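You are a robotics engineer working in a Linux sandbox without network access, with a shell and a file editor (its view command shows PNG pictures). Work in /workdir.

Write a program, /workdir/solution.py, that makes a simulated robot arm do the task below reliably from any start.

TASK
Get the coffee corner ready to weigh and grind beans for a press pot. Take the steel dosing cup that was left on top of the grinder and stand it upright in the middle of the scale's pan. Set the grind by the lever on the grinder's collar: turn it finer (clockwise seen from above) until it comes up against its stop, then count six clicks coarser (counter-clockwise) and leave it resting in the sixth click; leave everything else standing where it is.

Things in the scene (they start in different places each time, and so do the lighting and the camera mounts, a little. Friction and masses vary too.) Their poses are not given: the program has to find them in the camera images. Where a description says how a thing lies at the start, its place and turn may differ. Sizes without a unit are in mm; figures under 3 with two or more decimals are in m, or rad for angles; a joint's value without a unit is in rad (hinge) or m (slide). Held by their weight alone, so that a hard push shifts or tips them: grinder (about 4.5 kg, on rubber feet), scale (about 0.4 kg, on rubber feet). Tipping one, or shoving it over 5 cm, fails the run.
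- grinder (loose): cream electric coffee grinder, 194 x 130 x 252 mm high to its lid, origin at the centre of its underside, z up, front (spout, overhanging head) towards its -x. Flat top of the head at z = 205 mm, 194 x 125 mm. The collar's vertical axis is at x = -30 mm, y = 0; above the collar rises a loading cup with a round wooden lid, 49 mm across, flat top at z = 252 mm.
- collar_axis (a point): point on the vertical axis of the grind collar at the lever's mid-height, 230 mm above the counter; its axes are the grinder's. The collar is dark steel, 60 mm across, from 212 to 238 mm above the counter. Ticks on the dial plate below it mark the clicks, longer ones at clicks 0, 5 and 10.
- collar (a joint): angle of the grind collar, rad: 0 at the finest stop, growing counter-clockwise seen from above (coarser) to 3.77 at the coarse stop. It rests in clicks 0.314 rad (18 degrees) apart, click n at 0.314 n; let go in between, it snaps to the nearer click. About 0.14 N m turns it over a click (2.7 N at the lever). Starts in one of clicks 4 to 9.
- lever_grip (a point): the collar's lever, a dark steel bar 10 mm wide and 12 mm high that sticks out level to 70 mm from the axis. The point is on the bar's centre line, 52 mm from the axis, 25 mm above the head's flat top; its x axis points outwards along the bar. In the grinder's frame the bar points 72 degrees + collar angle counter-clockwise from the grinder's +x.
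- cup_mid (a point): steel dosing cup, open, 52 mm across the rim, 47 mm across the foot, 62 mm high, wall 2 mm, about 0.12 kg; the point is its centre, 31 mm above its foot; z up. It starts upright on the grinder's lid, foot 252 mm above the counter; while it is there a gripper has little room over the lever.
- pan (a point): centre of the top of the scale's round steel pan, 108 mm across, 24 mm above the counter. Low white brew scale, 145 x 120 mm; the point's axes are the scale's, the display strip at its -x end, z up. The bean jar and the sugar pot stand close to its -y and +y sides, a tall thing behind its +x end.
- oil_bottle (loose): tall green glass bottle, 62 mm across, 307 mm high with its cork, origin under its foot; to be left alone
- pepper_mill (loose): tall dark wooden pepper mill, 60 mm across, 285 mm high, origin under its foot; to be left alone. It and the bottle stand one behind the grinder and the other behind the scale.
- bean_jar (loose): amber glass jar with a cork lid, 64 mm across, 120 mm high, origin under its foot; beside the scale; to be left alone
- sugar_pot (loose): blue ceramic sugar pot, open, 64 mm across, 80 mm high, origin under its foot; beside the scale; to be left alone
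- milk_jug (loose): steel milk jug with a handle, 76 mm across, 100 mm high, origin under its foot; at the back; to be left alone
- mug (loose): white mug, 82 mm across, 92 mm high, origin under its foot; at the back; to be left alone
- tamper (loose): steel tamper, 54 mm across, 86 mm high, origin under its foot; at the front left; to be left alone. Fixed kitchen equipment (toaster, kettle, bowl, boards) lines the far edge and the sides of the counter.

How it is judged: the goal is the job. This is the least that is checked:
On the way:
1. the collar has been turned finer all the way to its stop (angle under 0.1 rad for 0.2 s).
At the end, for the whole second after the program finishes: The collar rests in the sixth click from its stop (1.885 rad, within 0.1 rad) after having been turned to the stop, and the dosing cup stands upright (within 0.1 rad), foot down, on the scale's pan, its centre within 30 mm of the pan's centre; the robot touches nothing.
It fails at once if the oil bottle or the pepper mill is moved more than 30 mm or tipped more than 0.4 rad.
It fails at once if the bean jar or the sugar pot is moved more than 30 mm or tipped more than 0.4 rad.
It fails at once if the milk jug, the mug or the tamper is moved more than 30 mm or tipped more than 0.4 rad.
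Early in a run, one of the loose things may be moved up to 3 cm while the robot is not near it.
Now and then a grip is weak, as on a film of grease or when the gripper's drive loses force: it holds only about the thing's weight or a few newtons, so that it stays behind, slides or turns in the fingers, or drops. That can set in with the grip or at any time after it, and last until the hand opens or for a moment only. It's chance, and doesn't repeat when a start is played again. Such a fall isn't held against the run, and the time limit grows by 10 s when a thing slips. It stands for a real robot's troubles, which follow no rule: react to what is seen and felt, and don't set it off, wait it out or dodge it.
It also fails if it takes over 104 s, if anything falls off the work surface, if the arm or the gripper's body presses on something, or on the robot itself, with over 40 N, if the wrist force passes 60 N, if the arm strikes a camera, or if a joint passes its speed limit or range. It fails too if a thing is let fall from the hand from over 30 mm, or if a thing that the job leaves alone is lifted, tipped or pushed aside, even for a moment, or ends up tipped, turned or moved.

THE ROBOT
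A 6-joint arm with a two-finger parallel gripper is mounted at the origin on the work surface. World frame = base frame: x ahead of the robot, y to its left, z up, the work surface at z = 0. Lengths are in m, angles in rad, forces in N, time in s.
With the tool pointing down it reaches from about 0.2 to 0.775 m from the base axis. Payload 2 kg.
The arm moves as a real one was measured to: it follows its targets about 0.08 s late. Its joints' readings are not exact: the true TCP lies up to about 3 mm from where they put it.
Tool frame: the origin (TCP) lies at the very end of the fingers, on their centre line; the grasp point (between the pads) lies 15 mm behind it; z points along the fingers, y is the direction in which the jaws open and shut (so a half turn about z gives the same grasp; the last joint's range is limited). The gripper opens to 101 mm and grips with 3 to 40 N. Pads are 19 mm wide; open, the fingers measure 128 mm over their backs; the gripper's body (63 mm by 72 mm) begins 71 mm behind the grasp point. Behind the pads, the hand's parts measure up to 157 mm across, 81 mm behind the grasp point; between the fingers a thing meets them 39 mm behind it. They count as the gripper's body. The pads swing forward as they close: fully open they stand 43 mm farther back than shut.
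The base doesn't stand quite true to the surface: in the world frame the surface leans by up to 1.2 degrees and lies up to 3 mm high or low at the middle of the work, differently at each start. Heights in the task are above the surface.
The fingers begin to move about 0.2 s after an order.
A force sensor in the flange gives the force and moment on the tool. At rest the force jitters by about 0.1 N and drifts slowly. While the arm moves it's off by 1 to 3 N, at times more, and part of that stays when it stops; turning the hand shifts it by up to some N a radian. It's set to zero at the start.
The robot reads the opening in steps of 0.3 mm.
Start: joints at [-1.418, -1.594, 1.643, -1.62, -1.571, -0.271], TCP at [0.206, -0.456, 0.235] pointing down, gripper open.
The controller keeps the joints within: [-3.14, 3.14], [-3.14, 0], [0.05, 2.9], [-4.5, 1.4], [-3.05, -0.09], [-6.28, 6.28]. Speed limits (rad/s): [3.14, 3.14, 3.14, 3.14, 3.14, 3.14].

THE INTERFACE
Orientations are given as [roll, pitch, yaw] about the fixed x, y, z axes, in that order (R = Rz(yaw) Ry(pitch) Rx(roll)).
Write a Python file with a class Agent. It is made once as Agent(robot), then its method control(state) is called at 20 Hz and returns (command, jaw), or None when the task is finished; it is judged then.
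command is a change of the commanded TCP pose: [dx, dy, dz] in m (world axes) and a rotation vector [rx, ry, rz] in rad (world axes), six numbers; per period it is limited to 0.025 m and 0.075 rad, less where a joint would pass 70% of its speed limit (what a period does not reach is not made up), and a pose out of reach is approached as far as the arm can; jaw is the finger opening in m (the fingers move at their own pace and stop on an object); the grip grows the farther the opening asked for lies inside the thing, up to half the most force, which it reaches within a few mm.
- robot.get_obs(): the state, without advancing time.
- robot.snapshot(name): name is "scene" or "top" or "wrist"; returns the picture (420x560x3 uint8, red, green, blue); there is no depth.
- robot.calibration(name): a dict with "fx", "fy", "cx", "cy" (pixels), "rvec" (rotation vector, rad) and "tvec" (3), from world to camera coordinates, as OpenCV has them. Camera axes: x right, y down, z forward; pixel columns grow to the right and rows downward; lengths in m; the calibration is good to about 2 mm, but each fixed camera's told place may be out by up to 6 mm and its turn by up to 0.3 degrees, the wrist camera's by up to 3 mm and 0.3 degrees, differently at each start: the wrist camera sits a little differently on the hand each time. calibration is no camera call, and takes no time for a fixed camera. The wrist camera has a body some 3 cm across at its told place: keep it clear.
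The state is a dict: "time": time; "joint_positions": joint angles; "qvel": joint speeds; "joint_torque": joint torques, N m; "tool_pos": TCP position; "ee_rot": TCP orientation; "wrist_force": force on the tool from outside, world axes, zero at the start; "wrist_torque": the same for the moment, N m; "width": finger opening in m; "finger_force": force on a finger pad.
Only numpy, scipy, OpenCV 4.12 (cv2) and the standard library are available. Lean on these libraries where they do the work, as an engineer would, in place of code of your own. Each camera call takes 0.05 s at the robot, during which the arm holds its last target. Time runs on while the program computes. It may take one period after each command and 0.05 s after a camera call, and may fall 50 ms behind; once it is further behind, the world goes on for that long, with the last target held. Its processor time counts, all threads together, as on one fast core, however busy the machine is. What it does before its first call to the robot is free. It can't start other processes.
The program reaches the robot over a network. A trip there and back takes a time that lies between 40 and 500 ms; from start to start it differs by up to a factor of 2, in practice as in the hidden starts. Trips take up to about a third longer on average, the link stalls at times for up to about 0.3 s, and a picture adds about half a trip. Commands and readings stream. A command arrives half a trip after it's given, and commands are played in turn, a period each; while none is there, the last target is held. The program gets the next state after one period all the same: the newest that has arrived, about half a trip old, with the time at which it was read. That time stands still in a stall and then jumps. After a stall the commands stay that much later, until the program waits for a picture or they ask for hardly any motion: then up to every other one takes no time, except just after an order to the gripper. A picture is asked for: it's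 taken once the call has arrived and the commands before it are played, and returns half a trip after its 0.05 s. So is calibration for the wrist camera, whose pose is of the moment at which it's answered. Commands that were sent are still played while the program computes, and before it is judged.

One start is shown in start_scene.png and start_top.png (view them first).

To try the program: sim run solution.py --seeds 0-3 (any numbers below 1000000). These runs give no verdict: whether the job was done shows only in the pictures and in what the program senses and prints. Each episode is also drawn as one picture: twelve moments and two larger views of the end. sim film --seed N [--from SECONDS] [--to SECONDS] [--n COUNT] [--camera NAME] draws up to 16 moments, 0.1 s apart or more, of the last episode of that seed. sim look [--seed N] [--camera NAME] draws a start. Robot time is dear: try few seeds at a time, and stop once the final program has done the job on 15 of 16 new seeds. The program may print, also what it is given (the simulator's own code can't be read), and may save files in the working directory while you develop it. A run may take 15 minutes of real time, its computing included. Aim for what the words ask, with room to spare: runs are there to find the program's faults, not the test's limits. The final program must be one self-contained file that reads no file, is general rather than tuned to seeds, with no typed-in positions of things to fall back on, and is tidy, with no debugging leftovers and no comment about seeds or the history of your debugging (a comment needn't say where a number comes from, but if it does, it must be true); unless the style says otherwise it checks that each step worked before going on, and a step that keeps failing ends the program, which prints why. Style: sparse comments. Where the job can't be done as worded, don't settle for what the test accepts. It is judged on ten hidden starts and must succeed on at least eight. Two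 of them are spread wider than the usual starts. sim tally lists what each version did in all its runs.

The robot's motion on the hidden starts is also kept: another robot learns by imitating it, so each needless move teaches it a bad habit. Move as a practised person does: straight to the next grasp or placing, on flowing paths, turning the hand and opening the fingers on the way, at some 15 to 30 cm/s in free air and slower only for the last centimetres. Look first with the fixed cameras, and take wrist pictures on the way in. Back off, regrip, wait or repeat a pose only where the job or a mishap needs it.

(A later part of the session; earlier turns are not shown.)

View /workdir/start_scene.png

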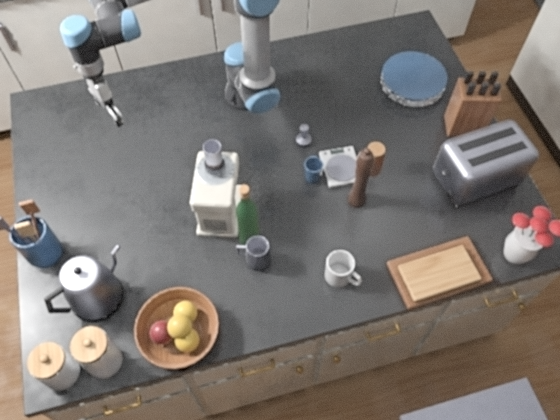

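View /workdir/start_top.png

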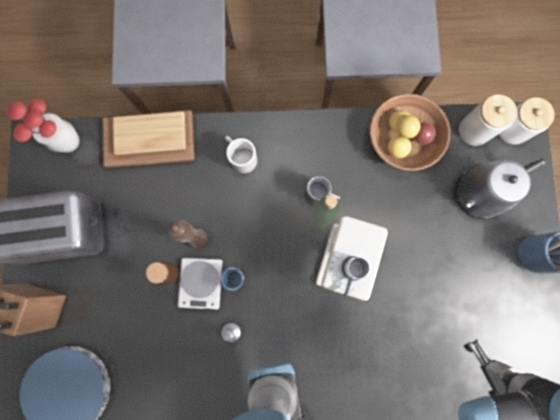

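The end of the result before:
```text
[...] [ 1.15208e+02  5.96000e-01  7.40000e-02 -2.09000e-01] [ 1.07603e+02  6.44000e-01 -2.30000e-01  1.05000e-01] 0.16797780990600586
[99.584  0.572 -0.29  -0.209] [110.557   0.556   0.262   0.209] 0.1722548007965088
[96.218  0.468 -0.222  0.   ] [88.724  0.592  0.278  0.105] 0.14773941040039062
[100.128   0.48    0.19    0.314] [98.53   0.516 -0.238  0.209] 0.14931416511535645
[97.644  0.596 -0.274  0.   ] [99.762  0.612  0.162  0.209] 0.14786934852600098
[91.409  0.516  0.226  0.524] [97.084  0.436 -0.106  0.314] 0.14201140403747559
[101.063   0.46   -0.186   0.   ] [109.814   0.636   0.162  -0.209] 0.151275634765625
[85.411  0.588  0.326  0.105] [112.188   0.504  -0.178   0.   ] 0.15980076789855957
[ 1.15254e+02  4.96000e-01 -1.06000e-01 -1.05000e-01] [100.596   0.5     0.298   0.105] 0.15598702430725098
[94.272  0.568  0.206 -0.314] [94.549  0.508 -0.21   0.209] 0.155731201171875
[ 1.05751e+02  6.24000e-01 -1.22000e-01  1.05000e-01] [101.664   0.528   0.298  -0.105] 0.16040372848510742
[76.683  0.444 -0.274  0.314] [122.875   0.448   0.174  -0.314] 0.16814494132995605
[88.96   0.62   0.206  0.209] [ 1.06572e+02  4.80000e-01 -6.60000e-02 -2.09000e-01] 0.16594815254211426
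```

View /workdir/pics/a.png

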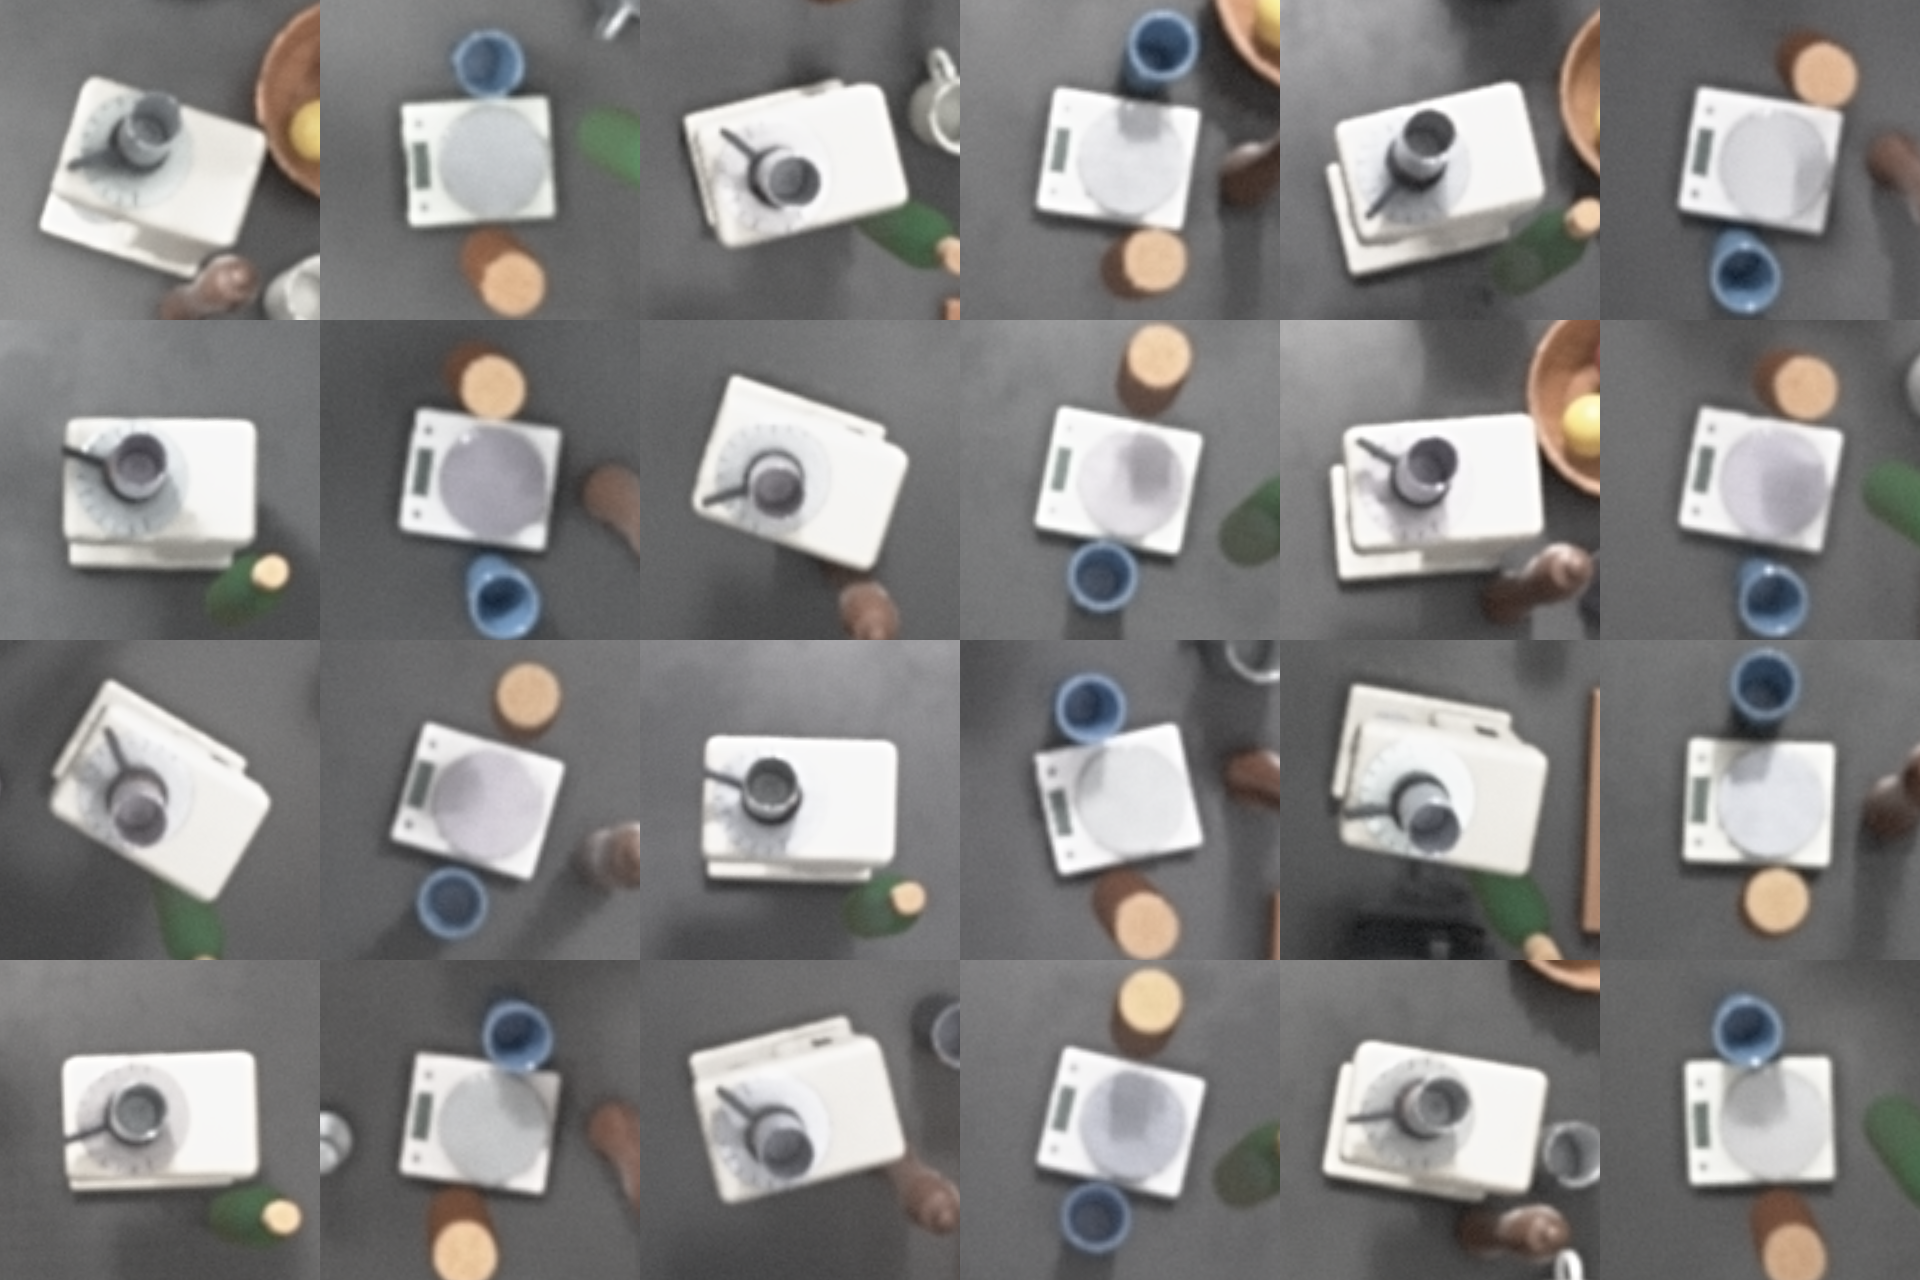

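```bash
cd /workdir; cat > ex1.py <<'E'
import sys; sys.path.insert(0,'/workdir')
from coarse import *
from scipy.interpolate import CubicSpline
def down(y): return Rot.from_euler('xyz',[np.pi,0,y])
class Agent:
    def __init__(s,r):
        s.r=r; s.g=s.run(); s.log=[]; s.pics=[]; s.jaw=.101
    def control(s,st):
        s.st=st
        c=next(s.g,None)
        if c is None:
            pickle.dump((s.log,s.pics),open('/workdir/d/e%d.pkl'%(time.time()*10%1e6),'wb'));return None
        s.log.append((st,s.p.copy(),s.yaw,s.jaw))
        return c,s.jaw
    def go(s,p,yaw,T):
        p0,y0=s.p.copy(),s.yaw;n=int(T*20)
        for i in range(1,n+1):
            u=i/n;u=u*u*(3-2*u);q=p0+(np.array(p)-p0)*u;y=y0+(yaw-y0)*u
            c=np.r_[q-s.p,0,0,y-s.yaw];s.p=q;s.yaw=y;yield c
    def wait(s,n):
        for i in range(n): yield np.zeros(6)
    def pic(s,n):
        t0=s.r.get_obs()['time'];im=s.r.snapshot(n);o=s.r.get_obs();c=s.r.calibration(n);s.pics.append((n,im,c,o,s.r.get_obs()))
        print(n,t0,o['time'],s.r.get_obs()['time'],np.round(o['tool_pos']-s.p,4),np.round(s.r.get_obs()['tool_pos']-s.p,4))
        return View(im,c)
    def run(s):
        s.p=s.st['tool_pos'].copy();s.yaw=s.st['ee_rot'][2]
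        v=s.pic('top');s.pic('scene');s.pic('wrist')
        g=match(v,grinder_t,.205);c=match(v,scale_t,.02)
        ax=np.array(g[1:3])-.03*np.array([np.cos(g[3]),np.sin(g[3])])
        yield from s.go([.3,-.3,.38],-2,1.2)
        yield from s.go([*ax,.35],g[3]-np.pi,2.5)
        s.pic('wrist');s.pic('top');s.pic('scene')
        for j in (.07,.048,.03,.01,0):
            s.jaw=j
            yield from s.wait(14)
            s.pic('wrist')
        s.jaw=.048
        yield from s.go([c[1]-.08,c[2],.35],c[3]-np.pi,2.2)
        yield from s.go([c[1],c[2],.17],c[3]-np.pi,1.2)
        s.pic('wrist')
E
sim run ex1.py --seeds 0-2; ls d
python3 -c "
from lib import *
o=[]
for f in sorted(glob.glob('d/e*.pkl')):
  L,P=pickle.load(open(f,'rb'));o+=[P[i][1] for i in (3,4,7,11)]
save('a',grid(o,4))
"
```

View /workdir/pics/a.png

```text
seed 0: ran (15.27 s, 0.09 s of it while the program computed)
  peaks (forces smoothed over 0.04 s; joint_speed as a share of its limit): {'wrist_N': 0.94, 'joint_speed': 0.46}
  printed:
    top 0.0 0.1417 0.1417 [0. 0. 0.] [0. 0. 0.]
    scene 0.1417 0.3833 0.3833 [0. 0. 0.] [0. 0. 0.]
    wrist 0.3833 0.5583 0.6667 [0. 0. 0.] [0. 0. 0.]
    wrist 4.4583 4.6583 4.7583 [-0.0001 -0.0001 -0.0001] [ 0.  0. -0.]
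    top 4.7583 4.9417 4.9417 [ 0.  0. -0.] [ 0.  0. -0.]
    scene 4.9417 5.1417 5.1417 [ 0. -0. -0.] [ 0. -0. -0.]
    wrist 5.8333 6.0417 6.1417 [0. 0. 0.] [ 0. -0.  0.]
    wrist 6.85 7.0667 7.1667 [0. 0. 0.] [ 0. -0.  0.]
    wrist 7.8667 8.0833 8.175 [ 0. -0.  0.] [ 0. -0.  0.]
    wrist 8.8917 9.0833 9.1917 [ 0. -0.  0.] [ 0. -0.  0.]
    wrist 9.8917 10.1167 10.2167 [ 0. -0. -0.] [0. 0. 0.]
    wrist 13.6083 13.8333 13.925 [-0.0002  0.0001 -0.0001] [-0.      0.     -0.0001]
seed 1: ran (15.62 s, 0.1 s of it while the program computed)
  peaks (forces smoothed over 0.04 s; joint_speed as a share of its limit): {'wrist_N': 0.92, 'joint_speed': 0.46}
  printed:
    top 0.0 0.1583 0.1583 [0. 0. 0.] [0. 0. 0.]
    scene 0.1583 0.3667 0.3667 [0. 0. 0.] [0. 0. 0.]
    wrist 0.3667 0.5833 0.7 [0. 0. 0.] [0. 0. 0.]
    wrist 4.4917 4.7417 4.85 [-0.      0.     -0.0001] [ 0.  0. -0.]
    top 4.85 5.0583 5.0583 [0. 0. 0.] [0. 0. 0.]
    scene 5.0583 5.2917 5.2917 [ 0.  0. -0.] [ 0.  0. -0.]
    wrist 5.9667 6.2083 6.3417 [ 0.  0. -0.] [ 0.  0. -0.]
    wrist 7.0417 7.275 7.375 [ 0.  0. -0.] [ 0.  0. -0.]
    wrist 8.075 8.3083 8.4167 [0. 0. 0.] [ 0.  0. -0.]
    wrist 9.125 9.3417 9.4583 [ 0.  0. -0.] [ 0.  0. -0.]
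    wrist 10.15 10.3917 10.5167 [ 0.  0. -0.] [ 0.  0. -0.]
    wrist 13.9167 14.1417 14.2667 [-0.0002 -0.     -0.0001] [-0.     -0.     -0.0001]
seed 2: ran (16.49 s, 0.08 s of it while the program computed)
  peaks (forces smoothed over 0.04 s; joint_speed as a share of its limit): {'wrist_N': 2.02, 'joint_speed': 0.46}
  printed:
    top 0.0 0.2417 0.2417 [0. 0. 0.] [0. 0. 0.]
    scene 0.2417 0.5083 0.5083 [-0. -0.  0.] [-0. -0.  0.]
    wrist 0.5083 0.7583 0.9167 [-0. -0.  0.] [0. 0. 0.]
    wrist 4.7167 4.975 5.125 [-0.     -0.     -0.0001] [ 0.  0. -0.]
    top 5.125 5.3667 5.3667 [-0. -0.  0.] [-0. -0.  0.]
    scene 5.3667 5.65 5.65 [0. 0. 0.] [0. 0. 0.]
    wrist 6.3417 6.6083 6.7667 [-0.  0. -0.] [-0. -0.  0.]
    wrist 7.45 7.75 7.9 [0. 0. 0.] [-0.  0. -0.]
    wrist 8.5917 8.8583 9.0 [-0. -0.  0.] [-0. -0.  0.]
    wrist 9.6167 10.0167 10.1583 [-0.  0. -0.] [-0. -0.  0.]
    wrist 10.85 11.1333 11.275 [-0.  0. -0.] [-0. -0.  0.]
    wrist 14.675 14.95 15.1167 [-0.0002 -0.0001 -0.0001] [-0. -0. -0.]
seed 0 drawn, picture: /workdir/pics/film_17_0.png
seed 1 drawn, picture: /workdir/pics/film_17_1.png
seed 2 drawn, picture: /workdir/pics/film_17_2.png
3 run
e148574.pkl
e148590.pkl
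e148597.pkl
p0_51331.pkl
p10_95961.pkl
p11_96165.pkl
p12_96547.pkl
p13_97358.pkl
p1_51566.pkl
p2_82177.pkl
p3_83051.pkl
p4_83111.pkl
p5_83112.pkl
p6_88960.pkl
p7_89561.pkl
p8_89643.pkl
p9_89651.pkl
```

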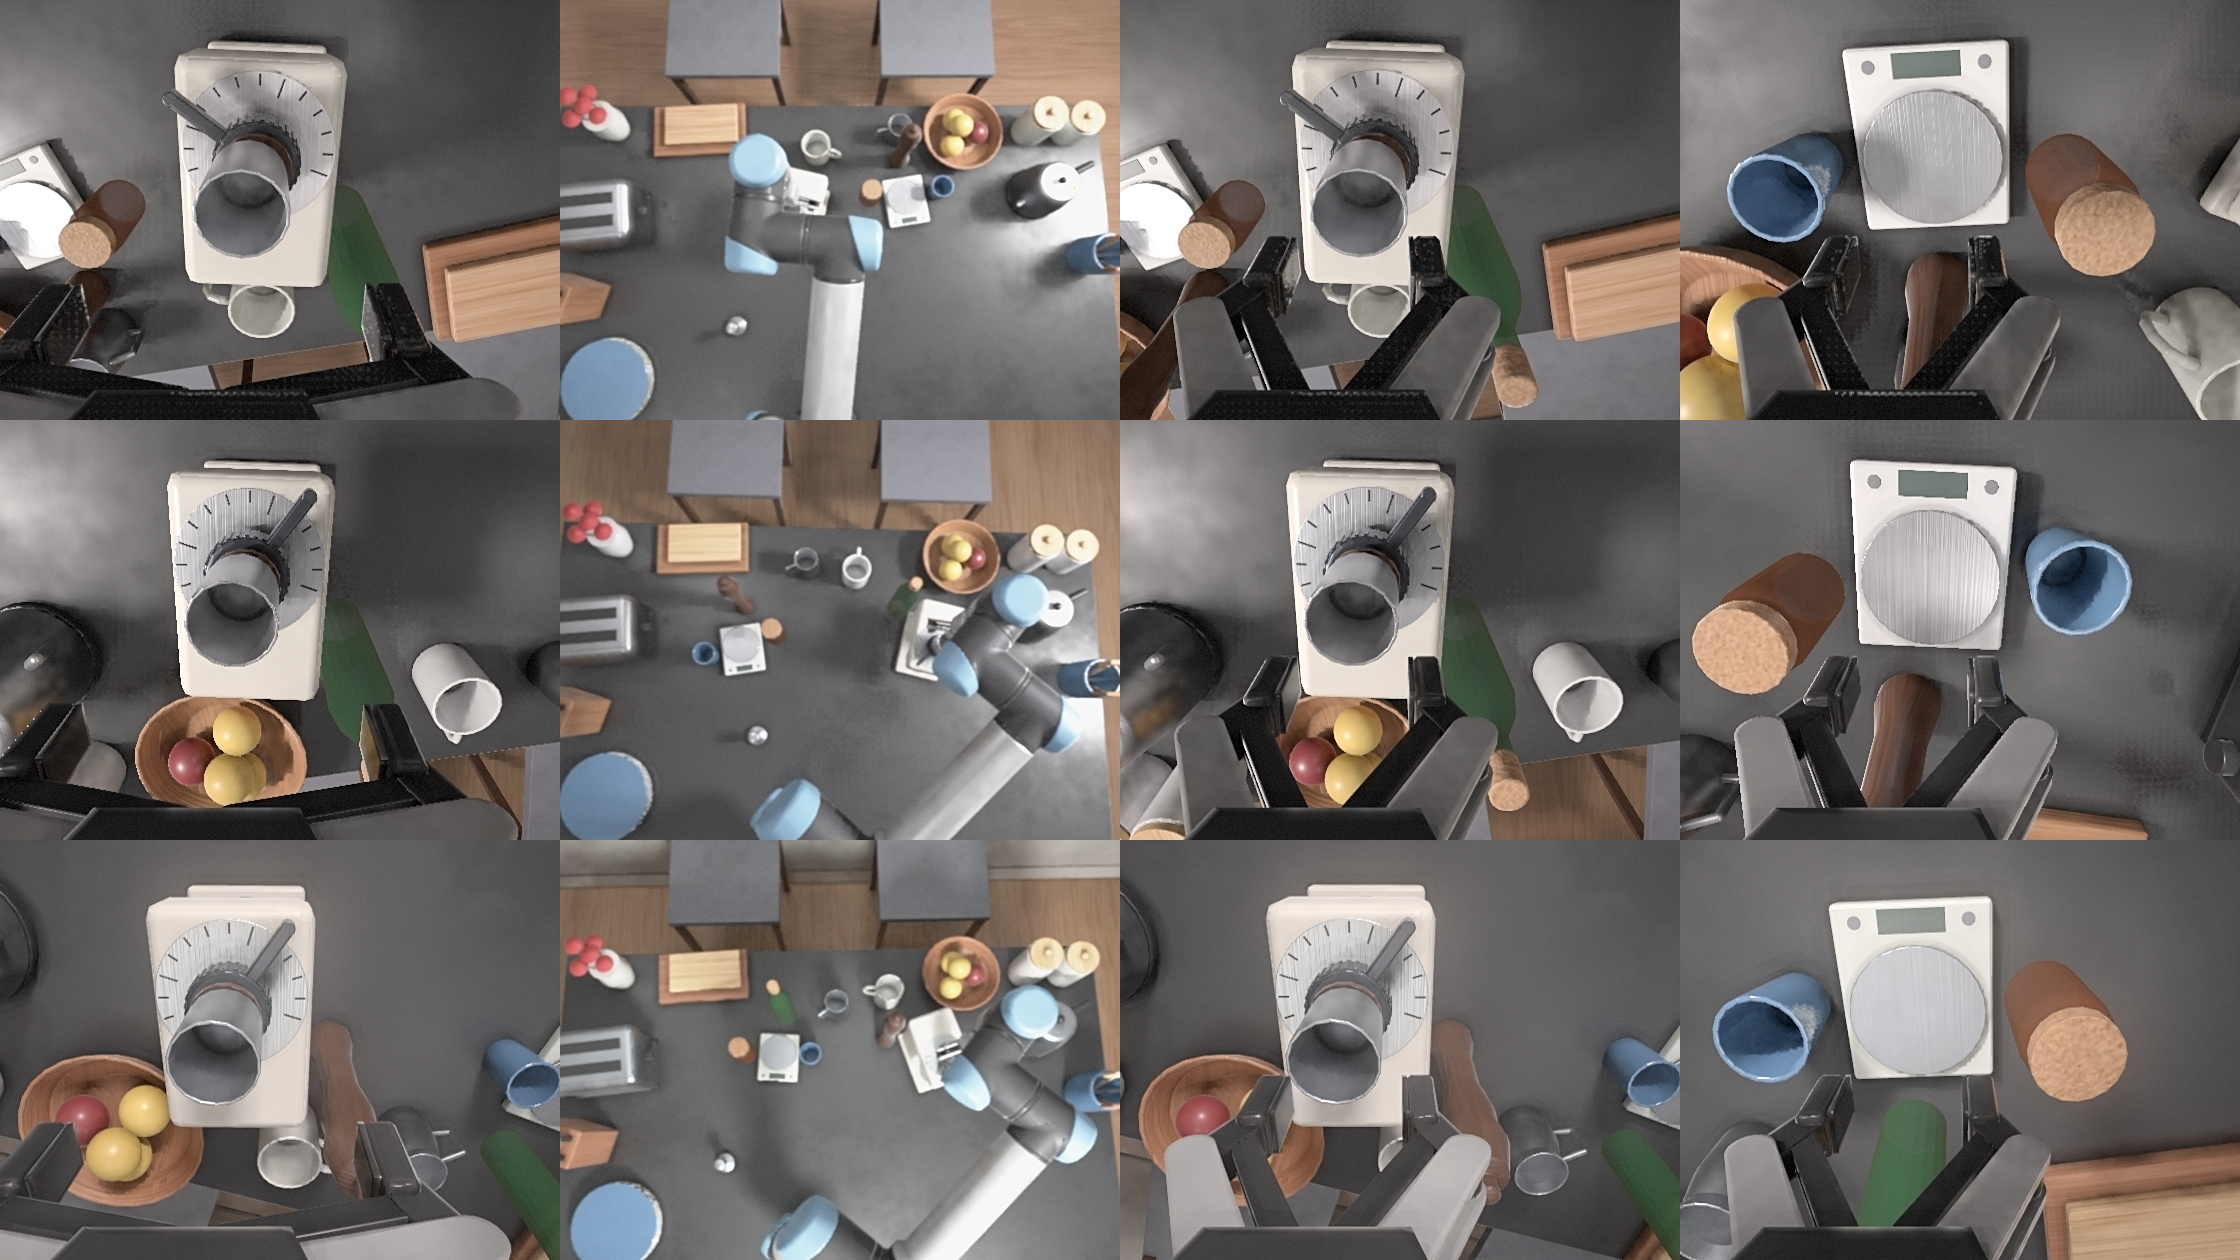

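```bash
cd /workdir; python3 -c "
from coarse import *
np.set_printoptions(precision=4,suppress=True,linewidth=150)
o=[];o2=[]
for f in sorted(glob.glob('d/e*.pkl')):
  L,P=pickle.load(open(f,'rb'));o+=[cv2.resize(P[3][1][30:310,130:360],None,fx=3,fy=3,interpolation=cv2.INTER_CUBIC)]
  o2+=[cv2.resize(P[i][1][200:340,40:420],None,fx=1.8,fy=1.8,interpolation=cv2.INTER_CUBIC) for i in (2,7,10)]
  for i in (2,3,11):
    v=View(P[i][1],P[i][2]);ob=P[i][4];T=Rot.from_euler('xyz',ob['ee_rot']).as_matrix();print(T.T@(v.pos-ob['tool_pos']),Rot.from_matrix(T.T@v.R.T).as_rotvec())
  print([round(P[i][4]['width'],4) for i in range(12)])
save('a',grid(o,3));save('b',grid(o2,3))
for st,p,y,j in L[::3]: print(round(st['time'],2),(st['tool_pos']-p),st['wrist_force'],round(st['width'],4),j,round(st['finger_force'],2))
"
```

View /workdir/pics/a.png

View /workdir/pics/b.png

View /workdir/pics/film_17_0.png

```text
[ 0.0947  0.0187 -0.1744] [-0.3354 -0.3357  1.5454]
[ 0.0947  0.0187 -0.1744] [-0.3354 -0.3357  1.5454]
[ 0.0947  0.0187 -0.1744] [-0.3354 -0.3357  1.5454]
[0.1008, 0.1008, 0.1008, 0.1008, 0.1008, 0.1008, 0.0699, 0.048, 0.0301, 0.0099, -0.0, 0.048]
[ 0.0947  0.0187 -0.1744] [-0.3354 -0.3357  1.5454]
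[ 0.0947  0.0187 -0.1744] [-0.3355 -0.3357  1.5454]
[ 0.0947  0.0187 -0.1744] [-0.3354 -0.3357  1.5454]
[0.1008, 0.1008, 0.1008, 0.1008, 0.1008, 0.1008, 0.0699, 0.048, 0.0301, 0.0099, -0.0, 0.048]
[ 0.0947  0.0187 -0.1744] [-0.3354 -0.3357  1.5454]
[ 0.0947  0.0187 -0.1744] [-0.3355 -0.3357  1.5454]
[ 0.0947  0.0187 -0.1744] [-0.3354 -0.3357  1.5454]
[0.1008, 0.1008, 0.1008, 0.1008, 0.1008, 0.1008, 0.0699, 0.048, 0.0301, 0.0099, -0.0, 0.048]
0.0 [-0.0005 -0.0008 -0.0007] [0. 0. 0.] 0.1008 0.101 0.0
0.94 [-0.007  -0.0115 -0.0107] [-0.0982  0.1218 -0.0932] 0.1008 0.101 0.0
1.07 [-0.0177 -0.0291 -0.0273] [-0.816  -0.1472 -0.5857] 0.1008 0.101 0.0
1.25 [-0.0241 -0.0397 -0.0372] [-0.5548 -0.8101 -0.2717] 0.1008 0.101 0.0
1.4 [-0.0276 -0.0456 -0.0426] [-0.1623 -0.5405 -1.0259] 0.1008 0.101 0.0
1.55 [-0.0275 -0.0457 -0.0424] [-1.5824  0.062  -0.2093] 0.1008 0.101 0.0
1.69 [-0.0257 -0.0427 -0.0396] [-2.2995 -1.2033 -0.5214] 0.1008 0.101 0.0
1.84 [-0.0184 -0.0307 -0.0283] [-2.1357  0.0042  1.7902] 0.1008 0.101 0.0
2.0 [-0.0074 -0.012  -0.0109] [-2.6125 -0.1749 -0.1324] 0.1008 0.101 0.0
2.15 [-0.0054 -0.0015 -0.0005] [-3.0228  0.586  -0.1749] 0.1008 0.101 0.0
2.29 [-0.0126 -0.0002  0.0015] [-3.0656 -0.117   0.0995] 0.1008 0.101 0.0
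2.44 [-0.02   -0.0004  0.0024] [-4.1635 -0.3649  0.039 ] 0.1008 0.101 0.0
2.6 [-0.0256 -0.0005  0.003 ] [-4.2172  0.0453 -0.0829] 0.1008 0.101 0.0
2.75 [-0.0305 -0.0006  0.0036] [-3.7287 -0.7037  0.7858] 0.1008 0.101 0.0
2.89 [-0.0353 -0.0007  0.0041] [-4.7843  0.0944  0.2831] 0.1008 0.101 0.0
3.04 [-0.038  -0.0007  0.0045] [-4.5678 -0.7535 -0.4727] 0.1008 0.101 0.0
3.2 [-0.0384 -0.0008  0.0045] [-3.5026 -0.0308 -0.7561] 0.1008 0.101 0.0
3.35 [-0.0388 -0.0008  0.0045] [-5.7519 -0.8299 -0.3886] 0.1008 0.101 0.0
3.5 [-0.0381 -0.0007  0.0044] [-5.3505  0.5592 -0.7426] 0.1008 0.101 0.0
3.64 [-0.0375 -0.0007  0.0044] [-4.4369  0.1444 -1.3576] 0.1008 0.101 0.0
3.8 [-0.0333 -0.0006  0.0039] [-4.5839  0.7065 -0.0911] 0.1008 0.101 0.0
3.95 [-0.0292 -0.0006  0.0034] [-6.8509  0.4487 -1.8021] 0.1008 0.101 0.0
4.09 [-0.0249 -0.0005  0.0029] [-5.5005  0.9707 -0.613 ] 0.1008 0.101 0.0
4.23 [-0.0192 -0.0004  0.0022] [-5.3625  0.6053 -0.4361] 0.1008 0.101 0.0
4.39 [-0.0107 -0.0002  0.0012] [-6.0502  1.0489  0.65  ] 0.1008 0.101 0.0
5.33 [ 0.  0. -0.] [-6.2995  1.7124  0.0524] 0.1008 0.07 0.0
5.48 [ 0.  0. -0.] [-6.228   1.7292  0.0451] 0.1008 0.07 0.0
5.64 [0. 0. 0.] [-6.0903  1.4771 -0.043 ] 0.0985 0.07 0.0
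5.79 [-0. -0. -0.] [-6.2922  1.278   0.0814] 0.0858 0.07 0.0
5.94 [-0.  0. -0.] [-6.318   1.5111  0.3685] 0.0701 0.07 0.0
6.44 [ 0.  0. -0.] [-6.2357  1.4691  0.2049] 0.0699 0.048 0.0
6.59 [ 0.  0. -0.] [-6.2026  1.4285  0.2052] 0.0699 0.048 0.0
6.74 [0. 0. 0.] [-6.2465  1.3664  0.1136] 0.0608 0.048 0.0
6.89 [-0. -0. -0.] [-6.4058  1.2857  0.3925] 0.048 0.048 0.0
7.04 [ 0.  0. -0.] [-6.2622  1.4919  0.2643] 0.048 0.03 0.0
7.53 [ 0.  0. -0.] [-6.2398  1.449  -0.0695] 0.048 0.03 0.0
7.68 [ 0.  0. -0.] [-6.2093  1.2705  0.4395] 0.048 0.03 0.0
7.83 [ 0.  0. -0.] [-6.0509  1.5813  0.3347] 0.0324 0.03 0.0
7.98 [-0. -0. -0.] [-6.2258  1.2118  0.3507] 0.0301 0.03 0.0
8.47 [ 0.  0. -0.] [-6.0575  1.3026  0.3624] 0.0301 0.01 0.0
8.62 [ 0.  0. -0.] [-5.887   1.0639  0.4512] 0.0301 0.01 0.0
8.78 [0. 0. 0.] [-6.2818  1.329   0.0753] 0.0258 0.01 0.0
8.92 [ 0.  0. -0.] [-6.3438  1.4802  0.3521] 0.0102 0.01 0.0
9.07 [ 0.  0. -0.] [-6.3881  1.5623  0.4187] 0.0099 0.01 0.0
9.57 [ 0.  0. -0.] [-6.1917  1.3591  0.5975] 0.0099 0 0.0
9.71 [ 0.  0. -0.] [-6.1906  1.4545  0.4259] 0.0099 0 0.0
9.88 [ 0.  0. -0.] [-6.2104  1.5847  0.5747] 0.0009 0 0.0
10.03 [ 0.  0. -0.] [-6.3008  1.3951  0.412 ] -0.0 0 0.0
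10.15 [ 0.0001 -0.0007 -0.    ] [-6.2026  1.4956  0.4465] -0.0 0.048 0.0
10.66 [ 0.001  -0.0108  0.    ] [-6.1899  1.4403  0.7268] -0.0 0.048 0.0
10.81 [ 0.0026 -0.0279 -0.0002] [-5.983   0.8204 -0.1897] -0.0 0.048 0.0
10.97 [ 0.0039 -0.0421 -0.0002] [-5.5688  1.0078  1.3228] 0.0168 0.048 0.0
11.12 [ 0.0053 -0.0569 -0.0001] [-5.3396  0.3293  0.453 ] 0.0358 0.048 0.0
11.26 [ 0.0065 -0.0689 -0.0001] [-4.983   1.3464  0.6286] 0.048 0.048 0.0
11.41 [ 0.0072 -0.0762 -0.    ] [-5.1093  1.386  -1.637 ] 0.048 0.048 0.0
11.55 [ 0.0079 -0.0828  0.    ] [-6.0515  0.6292  1.2275] 0.048 0.048 0.0
11.72 [ 0.0076 -0.0789  0.    ] [-5.6595  0.149   0.4817] 0.048 0.048 0.0
11.86 [ 0.0076 -0.0796  0.    ] [-6.8101  2.095   0.8191] 0.048 0.048 0.0
12.01 [ 0.0072 -0.0747  0.0001] [-4.2332  0.4416 -0.1729] 0.048 0.048 0.0
12.17 [ 0.0062 -0.0643  0.0001] [-6.2213  3.3768 -0.8542] 0.048 0.048 0.0
12.31 [ 0.0053 -0.0557  0.    ] [-5.5123  2.509  -0.3838] 0.048 0.048 0.0
12.46 [ 0.004  -0.0416  0.    ] [-6.133   3.1022  0.8098] 0.048 0.048 0.0
12.61 [ 0.0023 -0.0245  0.    ] [-6.2379  3.2449  0.3559] 0.048 0.048 0.0
12.77 [-0.001  -0.0066  0.0035] [-6.9673  2.459   0.5503] 0.048 0.048 0.0
12.91 [-0.0089 -0.0003  0.02  ] [-5.8741  2.9485  0.0618] 0.048 0.048 0.0
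13.06 [-0.0173  0.      0.0395] [-6.9114  3.2508  0.9098] 0.048 0.048 0.0
13.22 [-0.0222  0.      0.0505] [-5.3118  2.527   1.6658] 0.048 0.048 0.0
13.37 [-0.0244  0.      0.0554] [-6.2187  3.5863  1.0254] 0.048 0.048 0.0
13.52 [-0.0234  0.      0.0531] [-6.3793  2.8228 -0.1609] 0.048 0.048 0.0
13.67 [-0.0194  0.      0.0438] [-5.0791  3.2356 -0.0191] 0.048 0.048 0.0
13.82 [-0.0123 -0.      0.0275] [-5.2136  1.9129 -1.0141] 0.048 0.048 0.0
```

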